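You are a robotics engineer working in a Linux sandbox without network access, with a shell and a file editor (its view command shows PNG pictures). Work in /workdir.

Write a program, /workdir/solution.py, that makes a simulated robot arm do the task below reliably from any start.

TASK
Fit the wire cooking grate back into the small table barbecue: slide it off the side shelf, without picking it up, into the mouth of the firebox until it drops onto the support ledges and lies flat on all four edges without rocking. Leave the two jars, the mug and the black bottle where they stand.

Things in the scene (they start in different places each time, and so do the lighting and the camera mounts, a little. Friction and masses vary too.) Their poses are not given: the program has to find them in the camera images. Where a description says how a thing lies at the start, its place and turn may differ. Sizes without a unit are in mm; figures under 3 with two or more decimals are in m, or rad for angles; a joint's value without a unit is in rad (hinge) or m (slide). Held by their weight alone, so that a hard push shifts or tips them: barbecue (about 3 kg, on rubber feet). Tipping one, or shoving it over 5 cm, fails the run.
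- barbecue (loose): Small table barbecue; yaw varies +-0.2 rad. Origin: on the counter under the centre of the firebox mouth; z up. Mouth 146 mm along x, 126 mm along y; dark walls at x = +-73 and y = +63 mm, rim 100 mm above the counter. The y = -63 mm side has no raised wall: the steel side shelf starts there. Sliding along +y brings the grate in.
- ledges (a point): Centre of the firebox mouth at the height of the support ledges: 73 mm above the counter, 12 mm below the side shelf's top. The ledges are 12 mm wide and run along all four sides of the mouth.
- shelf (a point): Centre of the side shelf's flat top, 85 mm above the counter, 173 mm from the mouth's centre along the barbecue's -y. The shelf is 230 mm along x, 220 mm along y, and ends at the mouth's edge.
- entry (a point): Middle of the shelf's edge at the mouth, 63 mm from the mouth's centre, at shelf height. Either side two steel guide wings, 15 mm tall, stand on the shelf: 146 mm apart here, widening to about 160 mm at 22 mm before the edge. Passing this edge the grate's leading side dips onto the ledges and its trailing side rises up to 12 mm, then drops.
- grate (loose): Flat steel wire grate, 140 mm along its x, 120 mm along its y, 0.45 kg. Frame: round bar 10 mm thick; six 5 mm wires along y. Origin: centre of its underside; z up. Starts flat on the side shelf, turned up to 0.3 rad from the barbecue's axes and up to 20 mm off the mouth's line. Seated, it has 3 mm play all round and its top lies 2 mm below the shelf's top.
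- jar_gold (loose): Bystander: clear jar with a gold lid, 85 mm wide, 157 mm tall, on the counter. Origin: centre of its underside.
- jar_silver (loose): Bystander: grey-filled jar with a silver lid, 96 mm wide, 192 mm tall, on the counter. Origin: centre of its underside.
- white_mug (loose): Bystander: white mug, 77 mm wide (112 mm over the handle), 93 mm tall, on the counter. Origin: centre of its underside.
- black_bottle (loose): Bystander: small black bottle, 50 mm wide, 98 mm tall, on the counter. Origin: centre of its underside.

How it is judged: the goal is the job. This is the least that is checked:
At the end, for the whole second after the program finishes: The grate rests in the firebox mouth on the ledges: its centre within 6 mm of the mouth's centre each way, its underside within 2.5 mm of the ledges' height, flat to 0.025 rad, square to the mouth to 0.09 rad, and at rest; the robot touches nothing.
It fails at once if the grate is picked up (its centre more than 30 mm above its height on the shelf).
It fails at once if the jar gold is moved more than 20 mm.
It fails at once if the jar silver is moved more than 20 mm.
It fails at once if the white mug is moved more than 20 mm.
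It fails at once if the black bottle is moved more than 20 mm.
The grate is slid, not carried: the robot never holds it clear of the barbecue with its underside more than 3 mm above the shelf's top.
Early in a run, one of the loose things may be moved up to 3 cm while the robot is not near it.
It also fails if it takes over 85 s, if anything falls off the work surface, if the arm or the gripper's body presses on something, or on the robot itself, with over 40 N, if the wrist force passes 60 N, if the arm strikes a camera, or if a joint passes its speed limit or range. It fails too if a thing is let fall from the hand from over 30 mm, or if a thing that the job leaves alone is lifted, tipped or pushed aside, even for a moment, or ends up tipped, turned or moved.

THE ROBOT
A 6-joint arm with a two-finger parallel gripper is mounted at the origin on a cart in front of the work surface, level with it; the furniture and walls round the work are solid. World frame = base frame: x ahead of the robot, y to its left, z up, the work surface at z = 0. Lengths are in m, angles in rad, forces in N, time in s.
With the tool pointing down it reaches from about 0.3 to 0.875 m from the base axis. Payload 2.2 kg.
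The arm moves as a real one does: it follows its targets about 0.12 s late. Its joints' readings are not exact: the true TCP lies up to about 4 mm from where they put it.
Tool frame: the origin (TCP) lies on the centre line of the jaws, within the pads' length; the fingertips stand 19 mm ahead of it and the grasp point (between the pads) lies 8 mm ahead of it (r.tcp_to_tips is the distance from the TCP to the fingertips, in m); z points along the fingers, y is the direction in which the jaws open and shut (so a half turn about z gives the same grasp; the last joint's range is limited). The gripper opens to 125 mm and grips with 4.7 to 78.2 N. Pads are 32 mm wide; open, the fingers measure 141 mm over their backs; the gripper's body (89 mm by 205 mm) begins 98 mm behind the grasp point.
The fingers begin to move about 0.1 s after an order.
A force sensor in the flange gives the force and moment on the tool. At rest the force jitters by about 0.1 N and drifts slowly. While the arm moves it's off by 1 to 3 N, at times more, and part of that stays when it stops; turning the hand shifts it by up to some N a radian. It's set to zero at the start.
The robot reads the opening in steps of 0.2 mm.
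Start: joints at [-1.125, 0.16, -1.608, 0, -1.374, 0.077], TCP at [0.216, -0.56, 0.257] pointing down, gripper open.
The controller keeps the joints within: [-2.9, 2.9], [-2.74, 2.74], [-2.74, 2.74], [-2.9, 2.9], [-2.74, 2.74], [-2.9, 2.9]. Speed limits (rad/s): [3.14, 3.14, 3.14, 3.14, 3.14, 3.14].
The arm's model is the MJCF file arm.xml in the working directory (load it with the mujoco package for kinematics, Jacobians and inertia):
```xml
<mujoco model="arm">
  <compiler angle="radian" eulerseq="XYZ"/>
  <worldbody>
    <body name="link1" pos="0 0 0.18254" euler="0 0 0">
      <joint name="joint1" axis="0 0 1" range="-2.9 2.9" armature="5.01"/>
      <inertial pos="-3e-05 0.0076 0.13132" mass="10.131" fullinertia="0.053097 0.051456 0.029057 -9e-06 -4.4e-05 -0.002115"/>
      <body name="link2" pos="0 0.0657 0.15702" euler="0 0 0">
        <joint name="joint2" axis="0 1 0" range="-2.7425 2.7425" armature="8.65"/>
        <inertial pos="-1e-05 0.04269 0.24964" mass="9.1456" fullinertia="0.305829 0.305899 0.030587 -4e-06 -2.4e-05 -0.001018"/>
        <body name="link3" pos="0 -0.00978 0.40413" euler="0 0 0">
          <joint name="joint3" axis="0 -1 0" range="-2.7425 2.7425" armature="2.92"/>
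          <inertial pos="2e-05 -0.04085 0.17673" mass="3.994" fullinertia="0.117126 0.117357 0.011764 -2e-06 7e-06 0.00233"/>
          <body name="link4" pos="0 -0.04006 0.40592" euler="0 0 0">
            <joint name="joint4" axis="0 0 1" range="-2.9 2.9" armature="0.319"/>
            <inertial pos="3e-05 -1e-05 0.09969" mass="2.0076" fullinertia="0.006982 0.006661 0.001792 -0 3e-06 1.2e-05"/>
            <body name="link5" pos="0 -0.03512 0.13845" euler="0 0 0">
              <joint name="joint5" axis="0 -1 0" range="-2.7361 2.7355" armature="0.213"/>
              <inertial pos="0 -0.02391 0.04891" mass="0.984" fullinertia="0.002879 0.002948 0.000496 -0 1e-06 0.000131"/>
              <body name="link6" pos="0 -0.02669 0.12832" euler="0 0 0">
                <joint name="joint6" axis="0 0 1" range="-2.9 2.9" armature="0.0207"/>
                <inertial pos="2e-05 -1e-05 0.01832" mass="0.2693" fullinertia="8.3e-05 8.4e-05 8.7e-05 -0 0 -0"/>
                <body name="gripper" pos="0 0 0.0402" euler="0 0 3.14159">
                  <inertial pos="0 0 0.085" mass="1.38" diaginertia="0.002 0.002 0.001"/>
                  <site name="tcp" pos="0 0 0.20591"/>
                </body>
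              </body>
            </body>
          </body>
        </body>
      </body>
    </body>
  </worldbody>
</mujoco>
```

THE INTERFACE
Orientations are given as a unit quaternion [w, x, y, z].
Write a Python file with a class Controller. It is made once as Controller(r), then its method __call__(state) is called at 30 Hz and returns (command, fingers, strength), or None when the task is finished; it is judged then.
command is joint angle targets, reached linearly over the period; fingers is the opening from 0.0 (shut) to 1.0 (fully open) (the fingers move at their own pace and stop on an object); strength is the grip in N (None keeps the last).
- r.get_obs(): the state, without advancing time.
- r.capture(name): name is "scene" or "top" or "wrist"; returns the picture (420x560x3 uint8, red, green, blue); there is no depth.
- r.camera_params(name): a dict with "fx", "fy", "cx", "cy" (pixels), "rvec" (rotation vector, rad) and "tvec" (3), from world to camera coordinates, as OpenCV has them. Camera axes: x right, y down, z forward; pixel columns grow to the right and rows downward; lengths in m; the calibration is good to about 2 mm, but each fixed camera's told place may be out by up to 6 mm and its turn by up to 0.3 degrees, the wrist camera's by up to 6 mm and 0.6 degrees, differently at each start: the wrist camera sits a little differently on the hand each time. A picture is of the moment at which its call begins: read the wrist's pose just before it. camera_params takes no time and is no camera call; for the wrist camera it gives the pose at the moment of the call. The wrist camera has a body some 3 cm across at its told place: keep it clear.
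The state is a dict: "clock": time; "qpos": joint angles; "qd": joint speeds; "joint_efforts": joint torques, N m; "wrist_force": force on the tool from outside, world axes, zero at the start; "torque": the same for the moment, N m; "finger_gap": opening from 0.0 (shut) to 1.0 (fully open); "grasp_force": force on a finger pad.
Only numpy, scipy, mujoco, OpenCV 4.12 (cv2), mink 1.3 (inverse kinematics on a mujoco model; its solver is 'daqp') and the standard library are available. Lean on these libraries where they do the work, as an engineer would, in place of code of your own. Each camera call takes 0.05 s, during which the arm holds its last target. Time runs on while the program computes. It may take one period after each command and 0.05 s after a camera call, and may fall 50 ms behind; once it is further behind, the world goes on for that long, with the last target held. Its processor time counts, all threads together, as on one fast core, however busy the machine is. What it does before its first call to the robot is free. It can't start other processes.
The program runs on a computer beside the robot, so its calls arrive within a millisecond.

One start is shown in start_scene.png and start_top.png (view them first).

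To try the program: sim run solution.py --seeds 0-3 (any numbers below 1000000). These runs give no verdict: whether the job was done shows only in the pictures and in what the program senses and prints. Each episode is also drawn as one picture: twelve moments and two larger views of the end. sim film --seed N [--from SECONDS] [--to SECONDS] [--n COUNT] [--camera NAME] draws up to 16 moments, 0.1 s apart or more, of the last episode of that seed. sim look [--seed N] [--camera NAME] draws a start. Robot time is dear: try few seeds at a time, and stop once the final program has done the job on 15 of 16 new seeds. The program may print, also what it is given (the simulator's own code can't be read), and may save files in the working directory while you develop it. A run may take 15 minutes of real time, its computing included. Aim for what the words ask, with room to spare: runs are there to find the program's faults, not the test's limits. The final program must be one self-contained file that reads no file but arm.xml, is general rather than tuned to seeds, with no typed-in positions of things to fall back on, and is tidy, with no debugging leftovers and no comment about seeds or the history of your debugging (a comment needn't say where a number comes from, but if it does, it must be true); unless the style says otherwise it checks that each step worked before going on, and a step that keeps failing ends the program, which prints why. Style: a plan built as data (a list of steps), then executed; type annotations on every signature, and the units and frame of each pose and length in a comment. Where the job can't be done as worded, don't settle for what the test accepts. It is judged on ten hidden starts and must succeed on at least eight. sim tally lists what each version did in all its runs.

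View /workdir/start_scene.png

View /workdir/start_top.png

```bash
cd /workdir; ls -la; sim --help; cat arm.xml | head -5; nproc; python -V
```

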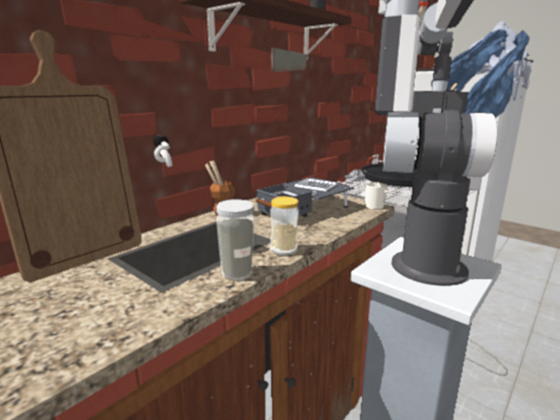

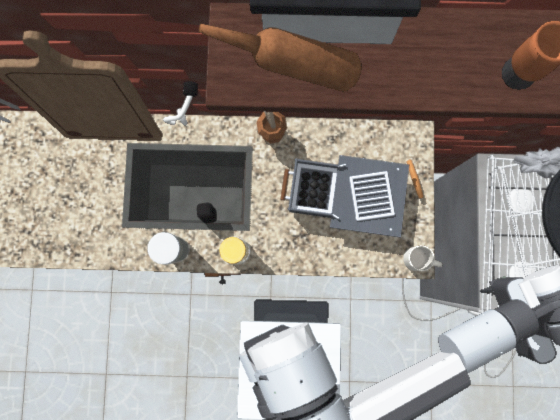

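```text
total 732
drwxr-xr-x  3 agent agent   4096 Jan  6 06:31 .
drwxr-xr-x 23 root  root    4096 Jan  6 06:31 ..
-rw-r--r--  1 agent agent   2096 Jan  1  1970 arm.xml
drwxr-xr-x  2 agent agent   4096 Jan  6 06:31 pics
-rw-r--r--  1 agent agent 343205 Jan  1  1970 start_scene.png
-rw-r--r--  1 agent agent 387390 Jan  1  1970 start_top.png
usage: sim [-h] {run,look,film,tally} ...

positional arguments:
  {run,look,film,tally}

options:
  -h, --help            show this help message and exit
<mujoco model="arm">
  <compiler angle="radian" eulerseq="XYZ"/>
  <worldbody>
    <body name="link1" pos="0 0 0.18254" euler="0 0 0">
      <joint name="joint1" axis="0 0 1" range="-2.9 2.9" armature="5.01"/>
4
Python 3.13.15
```

```bash
cd /workdir; for c in run look film tally; do sim $c --help; done; ls pics; sim tally
```

```bash
cd /workdir; for s in 0 1 2 3 4 5; do sim look --seed $s --camera top; done; sim look --seed 0 --camera wrist; ls pics
```

```text
usage: sim run [-h] [--seeds SEEDS] [--film] program

positional arguments:
  program

options:
  -h, --help     show this help message and exit
  --seeds SEEDS
  --film
usage: sim look [-h] [--seed SEED] [--camera CAMERA]

options:
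  -h, --help       show this help message and exit
  --seed SEED
  --camera CAMERA
usage: sim film [-h] [--seed SEED] [--from START] [--to STOP] [--n N]
                [--camera CAMERA]

options:
  -h, --help       show this help message and exit
  --seed SEED
  --from START
  --to STOP
  --n N
  --camera CAMERA
usage: sim tally [-h] [program]

positional arguments:
  program

options:
  -h, --help  show this help message and exit
no runs yet
```

```text
picture: /workdir/pics/look_1.png
picture: /workdir/pics/look_2.png
picture: /workdir/pics/look_3.png
picture: /workdir/pics/look_4.png
picture: /workdir/pics/look_5.png
picture: /workdir/pics/look_6.png
picture: /workdir/pics/look_7.png
look_1.png
look_2.png
look_3.png
look_4.png
look_5.png
look_6.png
look_7.png
```

```bash
cd /workdir; python -c "
import cv2,numpy as np
im=[cv2.imread(f'pics/look_{i}.png') for i in range(1,8)]
print([i.shape for i in im])
cv2.imwrite('m.png',np.vstack([np.hstack(im[0:3]),np.hstack(im[3:6])]))"
```

View /workdir/m.png

View /workdir/pics/look_7.png

```text
[(420, 560, 3), (420, 560, 3), (420, 560, 3), (420, 560, 3), (420, 560, 3), (420, 560, 3), (420, 560, 3)]
```

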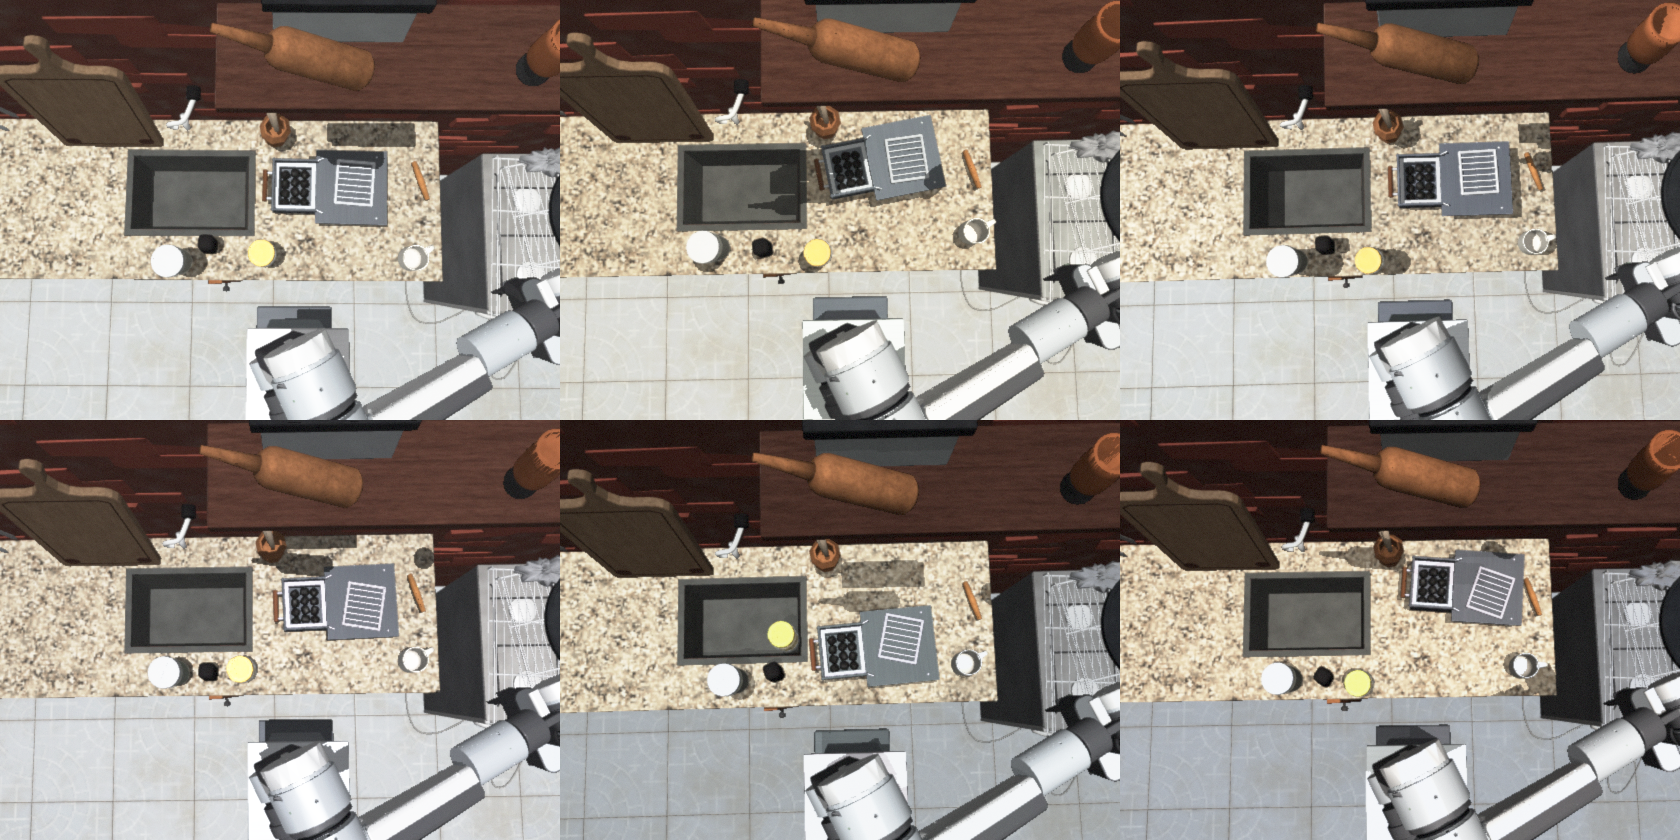

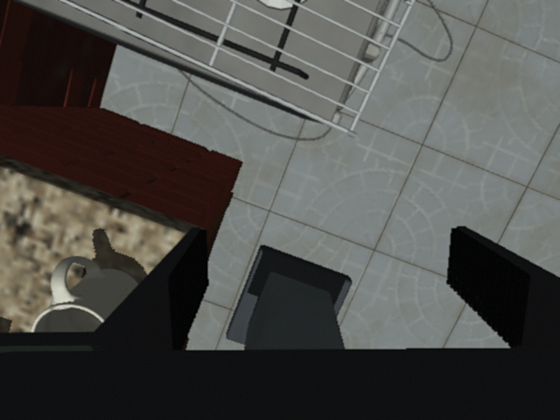

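```bash
cd /workdir; mkdir -p d; cat > probe0.py <<'E'
import numpy as np, cv2, pickle, mujoco
class Controller:
    def __init__(s,r): s.r=r
    def __call__(s,st):
        r=s.r; print(st, r.tcp_to_tips, [a for a in dir(r) if a[0]!='_'])
        m=mujoco.MjModel.from_xml_path('arm.xml'); d=mujoco.MjData(m); d.qpos[:]=st['qpos']; mujoco.mj_kinematics(m,d)
        P=d.site_xpos[0]; Rt=d.site_xmat[0].reshape(3,3); print(P,Rt)
        o={}
        for n in ('top','scene','wrist'):
            c=r.camera_params(n); R=cv2.Rodrigues(np.array(c['rvec']))[0]; C=-R.T@np.array(c['tvec']); print(n,c,C,R)
            o[n]=(r.capture(n),c)
        print('in tool',Rt.T@(C-P),Rt.T@R.T)
        pickle.dump(o,open('d/p0.pkl','wb'))
        return None
E
sim run probe0.py --seeds 0
```

```text
seed 0: ran (1.45 s)
  peaks (forces smoothed over 0.04 s; joint_speed as a share of its limit): {'wrist_N': 0.12, 'joint_speed': 0.0}
  printed:
    {'clock': 0.0, 'qpos': array([-1.1252606 ,  0.16012817, -1.61811985,  0.00241263, -1.37349898,
            0.07669535]), 'qd': array([ 6.59306057e-04,  2.19411725e-04, -1.85589094e-03, -1.96757907e-04,
           -4.69579672e-05,  1.69603092e-04]), 'joint_efforts': array([ 5.81140622e-03, -4.40301436e+01,  3.02347873e+01, -1.81068270e+00,
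           -1.04535782e-01,  2.68859696e-03]), 'wrist_force': array([0., 0., 0.]), 'torque': array([-6.79303086e-05, -9.55801144e-04,  5.78174052e-04]), 'grasp_force': 0.0, 'finger_gap': 0.9999040307101726} 0.019 ['IKError', 'camera_params', 'capture', 'get_obs', 'tcp_to_tips']
    [ 0.21501355 -0.55480377  0.25184213] [[ 0.36007261 -0.93292159 -0.00224073]
     [-0.93286736 -0.36007613  0.01018192]
     [-0.01030577 -0.00157593 -0.99994565]]
    top {'fx': 531.9841642557393, 'fy': 531.9841642557393, 'cx': 287.3728633001649, 'cy': 209.6327041592503, 'rvec': array([ 2.16178766, -2.15585046,  0.13408432]), 'tvec': array([0.03367558, 0.52373593, 1.6463611 ])} [0.31838726 0.03730038 1.6979919 ] [[ 0.00264969 -0.99999515  0.00163781]
     [-0.99249137 -0.00283008 -0.12228195]
     [ 0.12228599 -0.00130151 -0.99249405]]
    scene {'fx': 367.20096543328697, 'fy': 367.20096543328697, 'cx': 278.1931129301275, 'cy': 203.0862967583288, 'rvec': array([ 0.73317977, -2.11452439,  1.54503741]), 'tvec': array([0.3779108 , 0.15057959, 0.99883262])} [-0.29313592  0.93613213  0.44820238] [[-0.77326363 -0.63356717 -0.02561246]
     [-0.16812303  0.24380514 -0.95514067]
     [ 0.61139022 -0.7342695  -0.29504288]]
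    wrist {'fx': 411.1845185664923, 'fy': 411.1845185664923, 'cx': 281.6569857286762, 'cy': 203.39814516875012, 'rvec': array([-0.56533309,  3.02998137,  0.3455539 ]), 'tvec': array([0.02268   , 0.55026778, 0.57607305])} [ 0.26049149 -0.61303841  0.437604  ] [[-0.93277955 -0.36044418 -0.00151961]
     [-0.35153067  0.90876453  0.2248849 ]
     [-0.07967748  0.21030223 -0.97438415]]
    in tool [ 0.06878614 -0.02175119 -0.18644662] [[ 3.93898896e-04 -9.76650942e-01 -2.14831985e-01]
     [ 9.99999921e-01  3.71731195e-04  1.43587755e-04]
     [-6.03753655e-05 -2.14832024e-01  9.76651011e-01]]
1 run
```

```bash
cd /workdir; python -c "
import pickle,cv2,numpy as np
o=pickle.load(open('d/p0.pkl','rb'))
a=cv2.resize(o['scene'][0][:260,140:440,::-1],None,fx=4,fy=4,interpolation=cv2.INTER_CUBIC)
a=(255*(a/255.)**0.7).astype('u1')
cv2.imwrite('m.png',a)
cv2.imwrite('m2.png',cv2.resize(o['top'][0][100:290,230:460,::-1],None,fx=5,fy=5,interpolation=cv2.INTER_CUBIC))
"
```

View /workdir/m.png

View /workdir/m2.png

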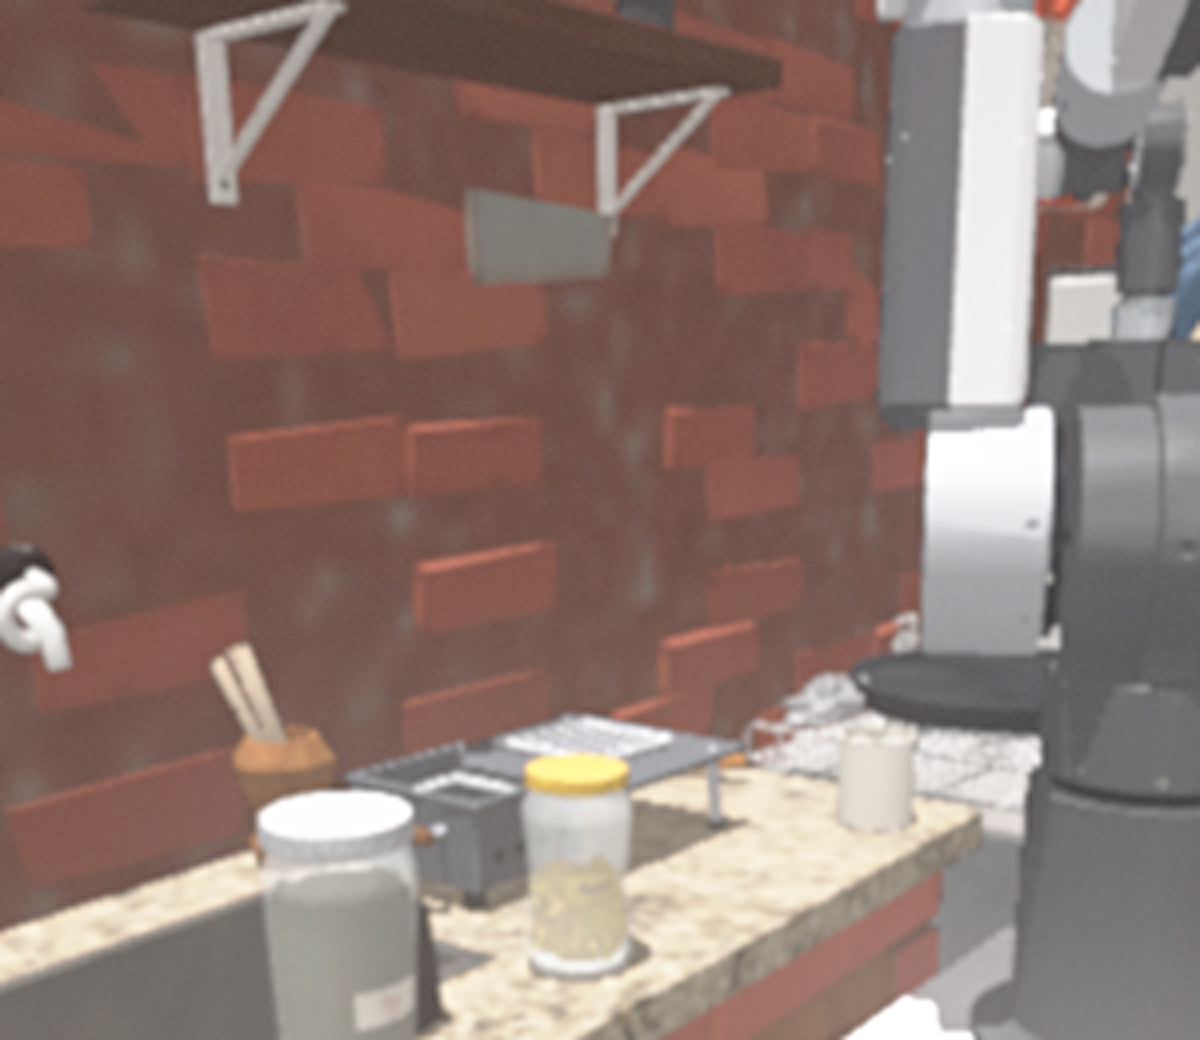

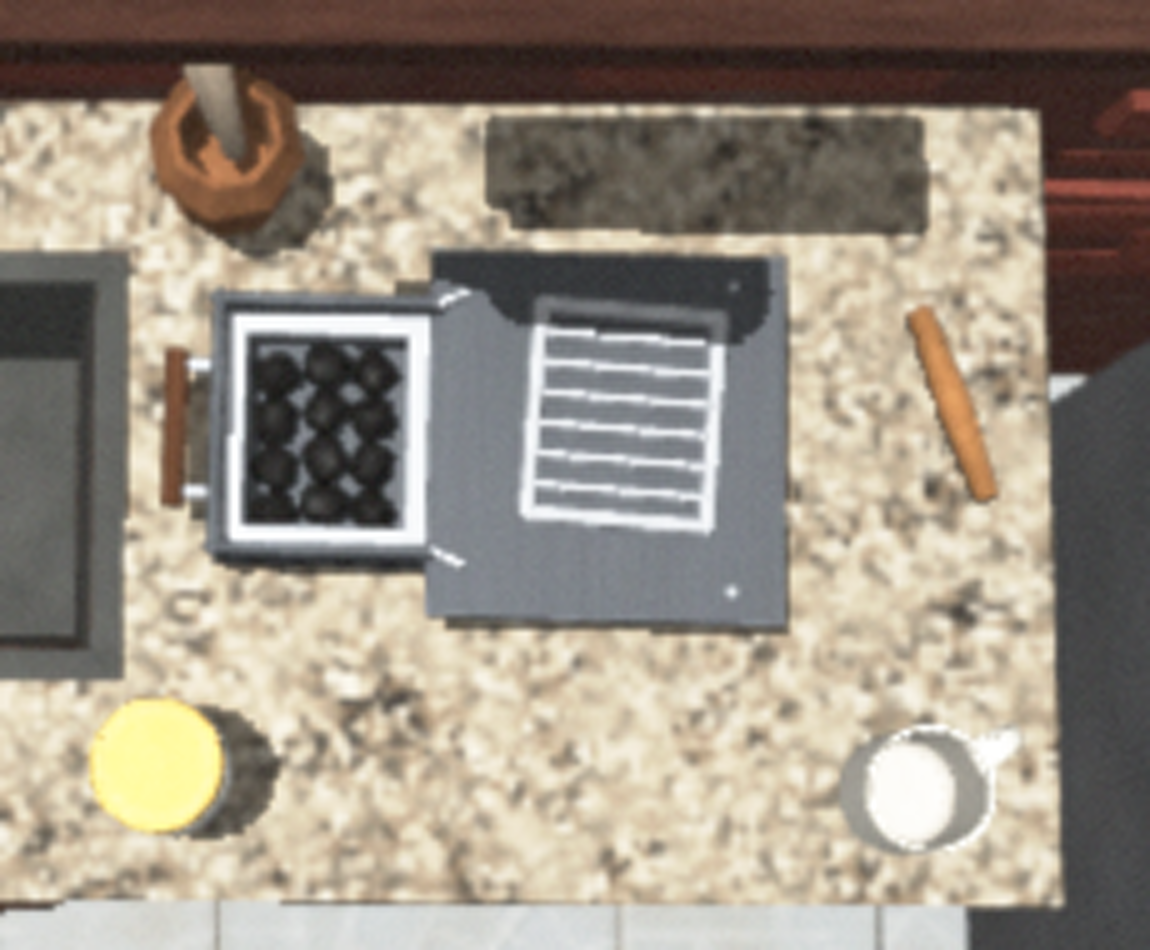

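```bash
cd /workdir; cat > u.py <<'E'
import pickle,cv2,numpy as np
def ray(c,u,v):
    R=cv2.Rodrigues(np.array(c['rvec']))[0]; C=-R.T@np.array(c['tvec'])
    return C,R.T@np.array([(u-c['cx'])/c['fx'],(v-c['cy'])/c['fy'],1])
def hit(c,u,v,ax,val):
    C,d=ray(c,u,v); return C+d*(val-C[ax])/d[ax]
E
python -c "
from u import *
np.set_printoptions(precision=3,suppress=True)
o=pickle.load(open('d/p0.pkl','rb')); t=o['top'][1]; s=o['scene'][1]
print('wall',hit(t,380,121,2,0),'front',hit(t,380,281,2,0),'end',hit(t,440,200,2,0))
for p in [(195,51),(193,9),(292,53),(292,26),(258,48),(292,68)]: print(p,hit(s,*p,0,0.83))
for z in (.7,.75,.8,.85): print(z,hit(t,380,111,2,z),hit(s,335,21,2,z),hit(s,322,23,2,z))
print(hit(t,295.5,185.5,2,.073),hit(t,355,183,2,.09),hit(t,276,113,2,.2))
"
```

```text
wall [ 0.822 -0.268  0.   ] front [ 0.301 -0.259  0.   ] end [ 0.56  -0.457  0.   ]
(195, 51) [0.83  0.029 0.588]
(193, 9) [0.83  0.022 0.724]
(292, 53) [ 0.83  -0.544  0.611]
(292, 26) [ 0.83  -0.546  0.727]
(258, 48) [ 0.83  -0.307  0.618]
(292, 68) [ 0.83  -0.542  0.545]
0.7 [ 0.634 -0.143  0.7  ] [ 0.536 -0.438  0.7  ] [ 0.596 -0.438  0.7  ]
0.75 [ 0.618 -0.134  0.75 ] [ 0.701 -0.711  0.75 ] [ 0.773 -0.711  0.75 ]
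0.8 [ 0.603 -0.125  0.8  ] [ 0.866 -0.984  0.8  ] [ 0.949 -0.983  0.8  ]
0.85 [ 0.587 -0.116  0.85 ] [ 1.03  -1.257  0.85 ] [ 1.126 -1.256  0.85 ]
[0.594 0.01  0.073] [ 0.599 -0.172  0.09 ] [0.785 0.069 0.2  ]
```

```bash
cd /workdir; for s in $(seq 6 29); do sim look --seed $s --camera top >/dev/null; done; ls pics | wc -l
cat > coarse.py <<'E'
import numpy as np, cv2
def rz(a): c,s=np.cos(a),np.sin(a); return np.array([[c,-s,0],[s,c,0],[0,0,1.]])
def rectify(img,c,org,yaw,nx,ny,res):
    K=np.array([[c['fx'],0,c['cx']],[0,c['fy'],c['cy']],[0,0,1]]); R=cv2.Rodrigues(np.array(c['rvec']))[0]; t=np.array(c['tvec'])
    A=rz(yaw); o=org-A[:,0]*res*(nx-1)/2-A[:,1]*res*(ny-1)/2
    H=K@np.column_stack([R@A[:,0]*res,R@A[:,1]*res,R@o+t])
    return cv2.warpPerspective(img,H,(nx,ny),flags=cv2.INTER_LINEAR|cv2.WARP_INVERSE_MAP,borderMode=cv2.BORDER_REPLICATE)
def box(x,y,a,b): return (abs(x)<a)&(abs(y)<b)
def firebox(x,y):
    t=np.full(x.shape,.35); t[box(x,y,.073,.063)]=1; t[box(x,y,.061,.051)]=0.; return t
def grate(x,y):
    t=np.zeros(x.shape); t[box(x,y,.07,.06)]=1; t[box(x,y,.06,.05)]=0
    for w in (np.arange(6)-2.5)*.13/7: t[box(x-w,y,.0025,.05)]=1
    return t
def find(img,c,org,size,yaws,fn,half,res=.002):
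    g=np.log(img.min(2).astype('f4')+20)
    x,y=np.meshgrid(*[np.arange(-round(h/res)*4,round(h/res)*4+1)*res/4 for h in half])
    T=cv2.GaussianBlur(fn(x,y).astype('f4'),(0,0),4)[::4,::4].copy()
    best=(-1,)
    nx,ny=[int(s/res)+n for s,n in zip(size,T.shape[::-1])]
    for a in yaws:
        M=cv2.matchTemplate(rectify(g,c,org,a,nx,ny,res),T,cv2.TM_CCOEFF_NORMED)
        _,v,_,l=cv2.minMaxLoc(M)
        if v>best[0]: best=(v,org+rz(a)@np.array([(l[0]-(M.shape[1]-1)/2)*res,(l[1]-(M.shape[0]-1)/2)*res,0]),a)
    return best
def both(img,c):
    b=find(img,c,np.array([.58,0,.073]),(.5,.8),np.arange(-.3,.31,.04),firebox,(.082,.072))
    g=find(img,c,b[1]+rz(b[2])@[0,-.173,.017],(.12,.14),b[2]+np.arange(-.45,.46,.03),grate,(.078,.068))
    return b,g
if __name__=='__main__':
    import pickle,time
    np.set_printoptions(precision=3,suppress=True)
    c=pickle.load(open('d/p0.pkl','rb'))['top'][1]; ims=[]
    for i in list(range(1,7))+list(range(8,32)):
        im=cv2.imread(f'pics/look_{i}.png'); t=time.time(); b,g=both(im,c)
        print(i,'%.2f %.2f'%(b[0],g[0]),b[1],'%.2f'%b[2],rz(-b[2])@(g[1]-b[1]),'%.2f'%(g[2]-b[2]),'%.2f'%(time.time()-t))
        ims.append(rectify(im,c,b[1]+rz(b[2])@[0,-.09,0],b[2],200,280,.002))
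    cv2.imwrite('m.png',np.vstack([np.hstack(ims[k:k+10]) for k in (0,10,20)]))
E
python coarse.py
```

View /workdir/m.png

```text
31
1 0.87 0.65 [0.594 0.012 0.073] -0.02 [-0.008 -0.181  0.017] -0.06 0.11
2 0.82 0.80 [0.648 0.034 0.073] 0.22 [-0.011 -0.182  0.017] -0.06 0.10
3 0.82 0.95 [ 0.61  -0.001  0.073] 0.02 [ 0.022 -0.18   0.017] 0.06 0.11
4 0.86 0.95 [ 0.599 -0.019  0.073] 0.06 [-0.018 -0.179  0.017] -0.21 0.10
5 0.88 0.94 [0.452 0.05  0.073] 0.10 [ 0.021 -0.18   0.017] -0.30 0.10
6 0.82 0.92 [ 0.664 -0.043  0.073] -0.06 [-0.018 -0.178  0.017] -0.27 0.10
8 0.91 0.75 [0.588 0.008 0.073] -0.06 [ 0.002 -0.177  0.017] 0.09 0.10
9 0.89 0.88 [ 0.626 -0.009  0.073] -0.02 [-0.016 -0.181  0.017] 0.03 0.09
10 0.85 0.93 [0.564 0.01  0.073] 0.02 [-0.015 -0.18   0.017] -0.09 0.09
11 0.78 0.69 [ 0.606 -0.001  0.073] 0.10 [ 0.012 -0.172  0.017] 0.27 0.09
12 0.85 0.89 [ 0.687 -0.039  0.073] -0.10 [-0.002 -0.184  0.017] 0.21 0.10
13 0.87 0.94 [0.552 0.023 0.073] -0.18 [-0.015 -0.174  0.017] -0.24 0.08
14 0.81 0.94 [ 0.589 -0.025  0.073] -0.14 [-0.008 -0.179  0.017] -0.24 0.09
15 0.91 0.87 [ 0.586 -0.023  0.073] 0.10 [-0.016 -0.178  0.017] -0.30 0.09
16 0.88 0.94 [0.534 0.006 0.073] 0.18 [ 0.003 -0.181  0.017] 0.12 0.09
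17 0.90 0.91 [ 0.616 -0.039  0.073] -0.18 [ 0.007 -0.186  0.017] -0.09 0.09
18 0.84 0.82 [0.58  0.037 0.073] 0.22 [-0.008 -0.175  0.017] 0.03 0.09
19 0.88 0.62 [0.592 0.006 0.073] -0.02 [-0.011 -0.182  0.017] 0.06 0.09
20 0.82 0.94 [0.548 0.004 0.073] 0.06 [ 0.022 -0.177  0.017] -0.27 0.10
21 0.87 0.95 [0.495 0.004 0.073] 0.10 [-0.004 -0.182  0.017] -0.24 0.09
22 0.85 0.92 [ 0.653 -0.047  0.073] 0.02 [-0.    -0.186  0.017] 0.30 0.10
23 0.86 0.78 [0.546 0.004 0.073] -0.18 [ 0.004 -0.172  0.017] -0.24 0.09
24 0.85 0.94 [0.428 0.023 0.073] 0.06 [-0.003 -0.169  0.017] 0.18 0.10
25 0.86 0.88 [0.577 0.007 0.073] -0.18 [ 0.006 -0.172  0.017] -0.18 0.10
26 0.89 0.91 [ 0.619 -0.055  0.073] -0.02 [ 0.009 -0.179  0.017] -0.24 0.10
27 0.88 0.93 [0.605 0.047 0.073] -0.06 [-0.021 -0.18   0.017] 0.15 0.09
28 0.85 0.94 [0.556 0.022 0.073] 0.10 [ 0.011 -0.177  0.017] -0.21 0.09
29 0.84 0.76 [ 0.675 -0.072  0.073] -0.10 [ 0.02  -0.175  0.017] -0.18 0.09
30 0.86 0.85 [0.543 0.009 0.073] -0.18 [-0.012 -0.181  0.017] 0.30 0.09
31 0.84 0.96 [ 0.602 -0.038  0.073] -0.10 [-0.013 -0.184  0.017] -0.06 0.09
```

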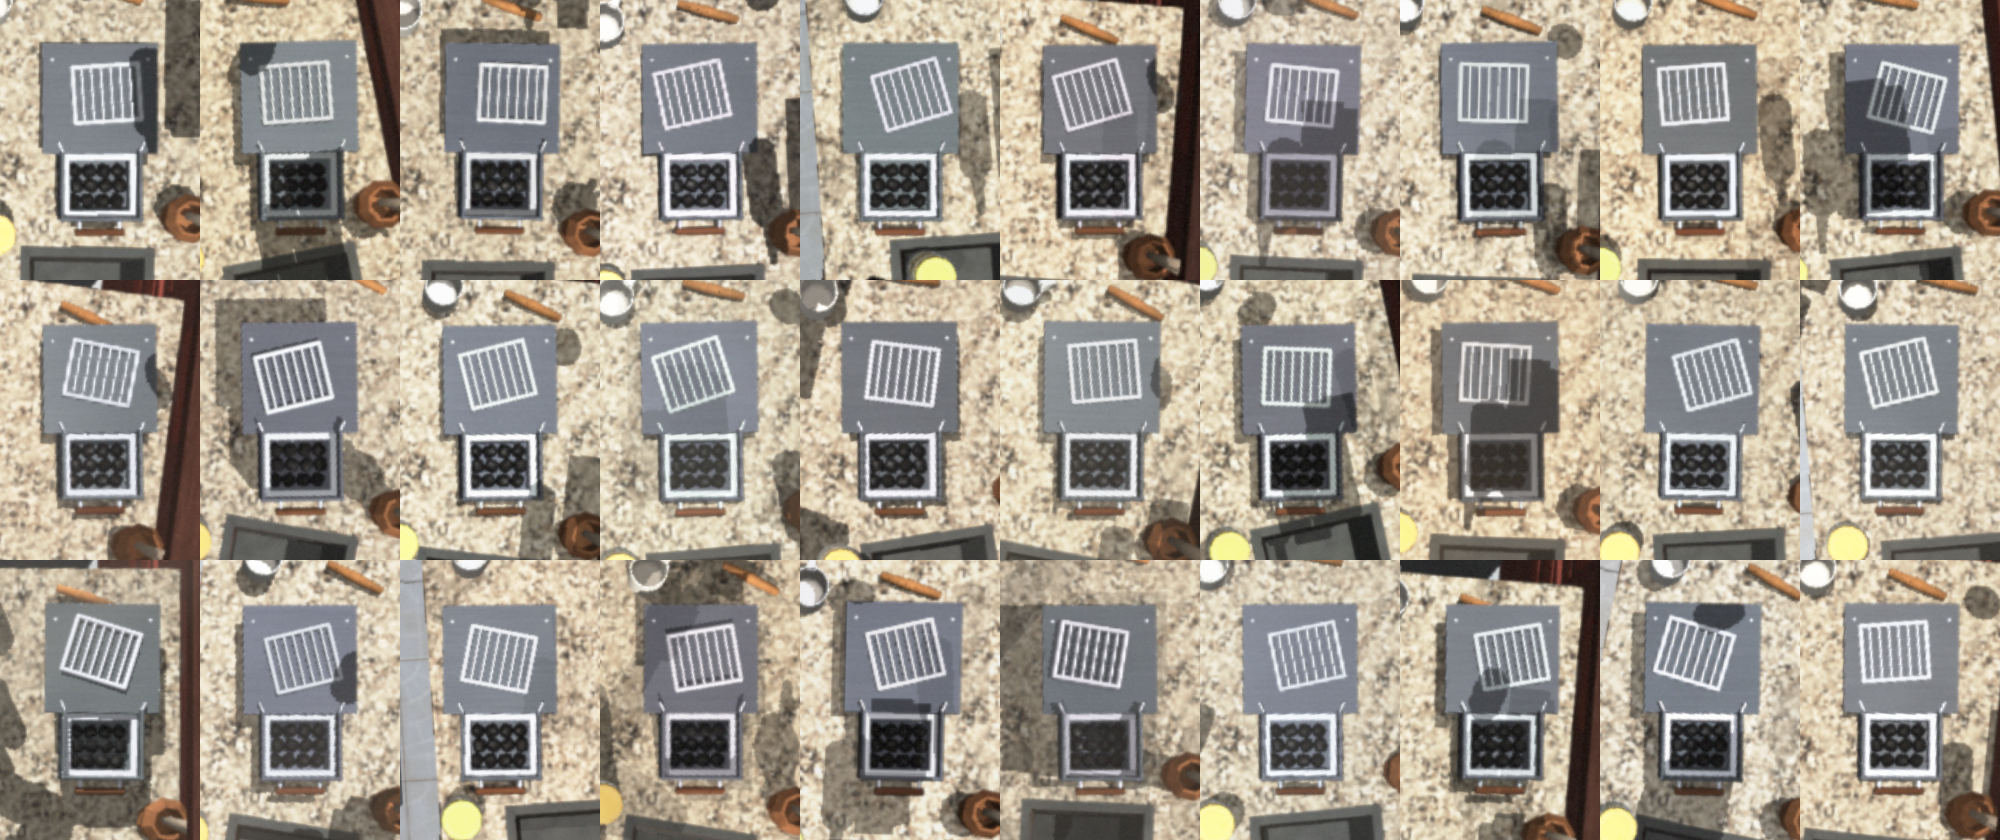

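```bash
cd /workdir; cat > probe1.py <<'E'
import numpy as np, cv2, pickle, mujoco, mink, time
E
sed -n '2,/^if __name__/p' coarse.py | sed '$d' >> probe1.py; cat >> probe1.py <<'E'
def down(yaw): return rz(yaw)@np.diag([1.,-1,-1])
class Controller:
    def __init__(s,r):
        s.r=r; s.m=mujoco.MjModel.from_xml_path('arm.xml'); s.d=mujoco.MjData(s.m); s.cfg=mink.Configuration(s.m)
        s.task=mink.FrameTask('tcp','site',1.,.3); s.g=s.run(); s.f=1.; s.log=[]; s.views=[]
    def fk(s,q):
        s.d.qpos[:]=q; mujoco.mj_kinematics(s.m,s.d); return s.d.site_xpos[0].copy(),s.d.site_xmat[0].reshape(3,3).copy()
    def ik(s,p,yaw):
        s.cfg.update(s.q); s.task.set_target(mink.SE3.from_rotation_and_translation(mink.SO3.from_matrix(down(yaw)),p))
        for _ in range(3): s.cfg.integrate_inplace(mink.solve_ik(s.cfg,[s.task],1.,'daqp',1e-8),1.)
        s.q=s.cfg.q.copy(); s.p=p; s.yaw=yaw
    def move(s,p,yaw,v=.25):
        p0,y0=s.p,s.yaw; n=int(30*max(.4,1.6*np.linalg.norm(p-p0)/v,1.6*abs(yaw-y0)/1.5))
        for i in range(1,n+1):
            u=i/n; u=u**3*(10-15*u+6*u*u); s.ik(p0+u*(p-p0),y0+u*(yaw-y0)); yield
        for i in range(15): yield
    def snap(s):
        q=s.r.get_obs(); c=s.r.camera_params('wrist'); im=s.r.capture('wrist'); P,R=s.fk(q['qpos'])
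        print(q['clock'],(P-s.p)*1e3,q['wrist_force'],q['finger_gap']); s.views.append((im,c,P,R,q['finger_gap']))
    def run(s):
        r=s.r; s.q=s.st['qpos'].copy(); s.p,R=s.fk(s.q); s.yaw=np.arctan2(R[1,0],R[0,0])
        top=(r.capture('top'),r.camera_params('top')); b,g=both(*top); print(b,g)
        B=lambda x,y,z: np.r_[(b[1]+rz(b[2])@[x,y,0])[:2],z]
        yield from s.move(B(0,-.10,.21),b[2]-np.pi/2); s.snap()
        yield from s.move(B(0,-.13,.21),b[2]); s.snap()
        yield from s.move(B(0,-.14,.21),b[2]+np.pi/2); s.snap()
        s.f=.45
        yield from s.move(np.r_[g[1][:2],.16],g[2]+np.pi/2); s.snap()
        yield from s.move(np.r_[g[1][:2],.125],g[2]+np.pi/2); s.snap()
        s.f=.7
        yield from s.move(B(0,-.265,.125),b[2]+np.pi/2); s.snap()
        for i in range(200):
            s.ik(s.p-[0,0,.006/30],s.yaw); yield
            if i==10: f0=s.st['wrist_force'][2]
            if i>10 and s.st['wrist_force'][2]-f0>3: break
        for i in range(12): yield
        s.snap()
        yield from s.move(s.p+[0,0,.03],s.yaw)
        pickle.dump((top,b,g,s.views,s.log),open('d/p1_%d.pkl'%(b[1][0]*1000),'wb'))
    def __call__(s,st):
        s.st=st
        try: next(s.g)
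        except StopIteration: return None
        s.log.append(np.r_[st['clock'],s.p,s.fk(st['qpos'])[0],st['wrist_force']])
        return s.q,s.f,15.
E
sim run probe1.py --seeds 0,10 || sim run probe1.py --seeds 0; ls d
```

```text
seed 0: ran (18.36 s, 0.09 s of it while the program computed)
  peaks (forces smoothed over 0.04 s; joint_speed as a share of its limit): {'wrist_N': 6.86, 'joint_speed': 0.57}
  printed:
    (0.8661584854125977, array([0.59423718, 0.01171762, 0.073     ]), np.float64(-0.02000000000000013)) (0.6547167897224426, array([ 0.58216368, -0.16858288,  0.09      ]), np.float64(-0.08000000000000052))
    4.475 [ 0.18669876 -0.1276286   0.02286844] [ 1.84629041 -0.61003356 -0.32166853] 0.9999040307101726
    6.6917 [-0.00303017 -0.01187985 -0.03632851] [-6.85286836 -2.33157811 -0.05100527] 0.9999040307101726
    8.9083 [-0.08865668 -0.05237925  0.01211772] [-5.05796572e+00 -1.17592729e+01 -4.04245735e-03] 0.9999040307101726
    9.8583 [-0.07096455 -0.1956863   0.051728  ] [ -5.66583227 -11.92622165  -0.35667029] 0.4504398592450416
    10.8083 [-0.36385141  0.28620366 -0.51555409] [ -5.47221506 -11.81662591   0.13627124] 0.4504398592450416
    11.8917 [-0.16346985  0.16560376 -0.19516081] [ -4.29459692 -11.99845352  -0.62016366] 0.7004158669225847
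    16.1083 [-0.00709319 -0.12213608  1.14232877] [ -6.05427986 -11.09510343   6.36742974] 0.7004158669225847
seed 10: ran (16.56 s, 0.09 s of it while the program computed)
  peaks (forces smoothed over 0.04 s; joint_speed as a share of its limit): {'wrist_N': 5.78, 'joint_speed': 0.57}
  printed:
    (0.8874019980430603, array([ 0.67009084, -0.07732814,  0.073     ]), np.float64(-0.14000000000000007)) (0.915424108505249, array([ 0.64479409, -0.260746  ,  0.09      ]), np.float64(0.06999999999999929))
    4.3417 [-0.05034181 -0.08297579  0.02136697] [0.3141794  0.46049194 0.16115498] 0.9999040307101726
    6.5583 [ 0.00133312  0.01973373 -0.04283106] [ 0.29503228 -1.38993125  0.31749623] 0.9999040307101726
    8.775 [-0.01607611 -0.02995588  0.00788736] [ 3.32036609 -1.36071861  0.58655801] 0.9999040307101726
    9.725 [ 0.41839401 -0.43207922  0.74191283] [ 2.90206825 -1.12828186 -0.22350415] 0.4504398592450416
    10.675 [-0.28347579  0.0808494  -0.42670427] [ 2.85976886 -1.37070723 -0.21901273] 0.4504398592450416
    11.725 [-0.02900215  0.32092864 -0.23715305] [ 3.08015972 -1.89886216  0.18210401] 0.7004158669225847
    14.3083 [ 0.05440713 -0.09373696  0.91767728] [ 2.35843019 -0.97358565  6.42459761] 0.7004158669225847
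seed 0 drawn, picture: /workdir/pics/film_3_0.png
seed 10 drawn, picture: /workdir/pics/film_3_10.png
2 run
p0.pkl
p1_594.pkl
p1_670.pkl
```

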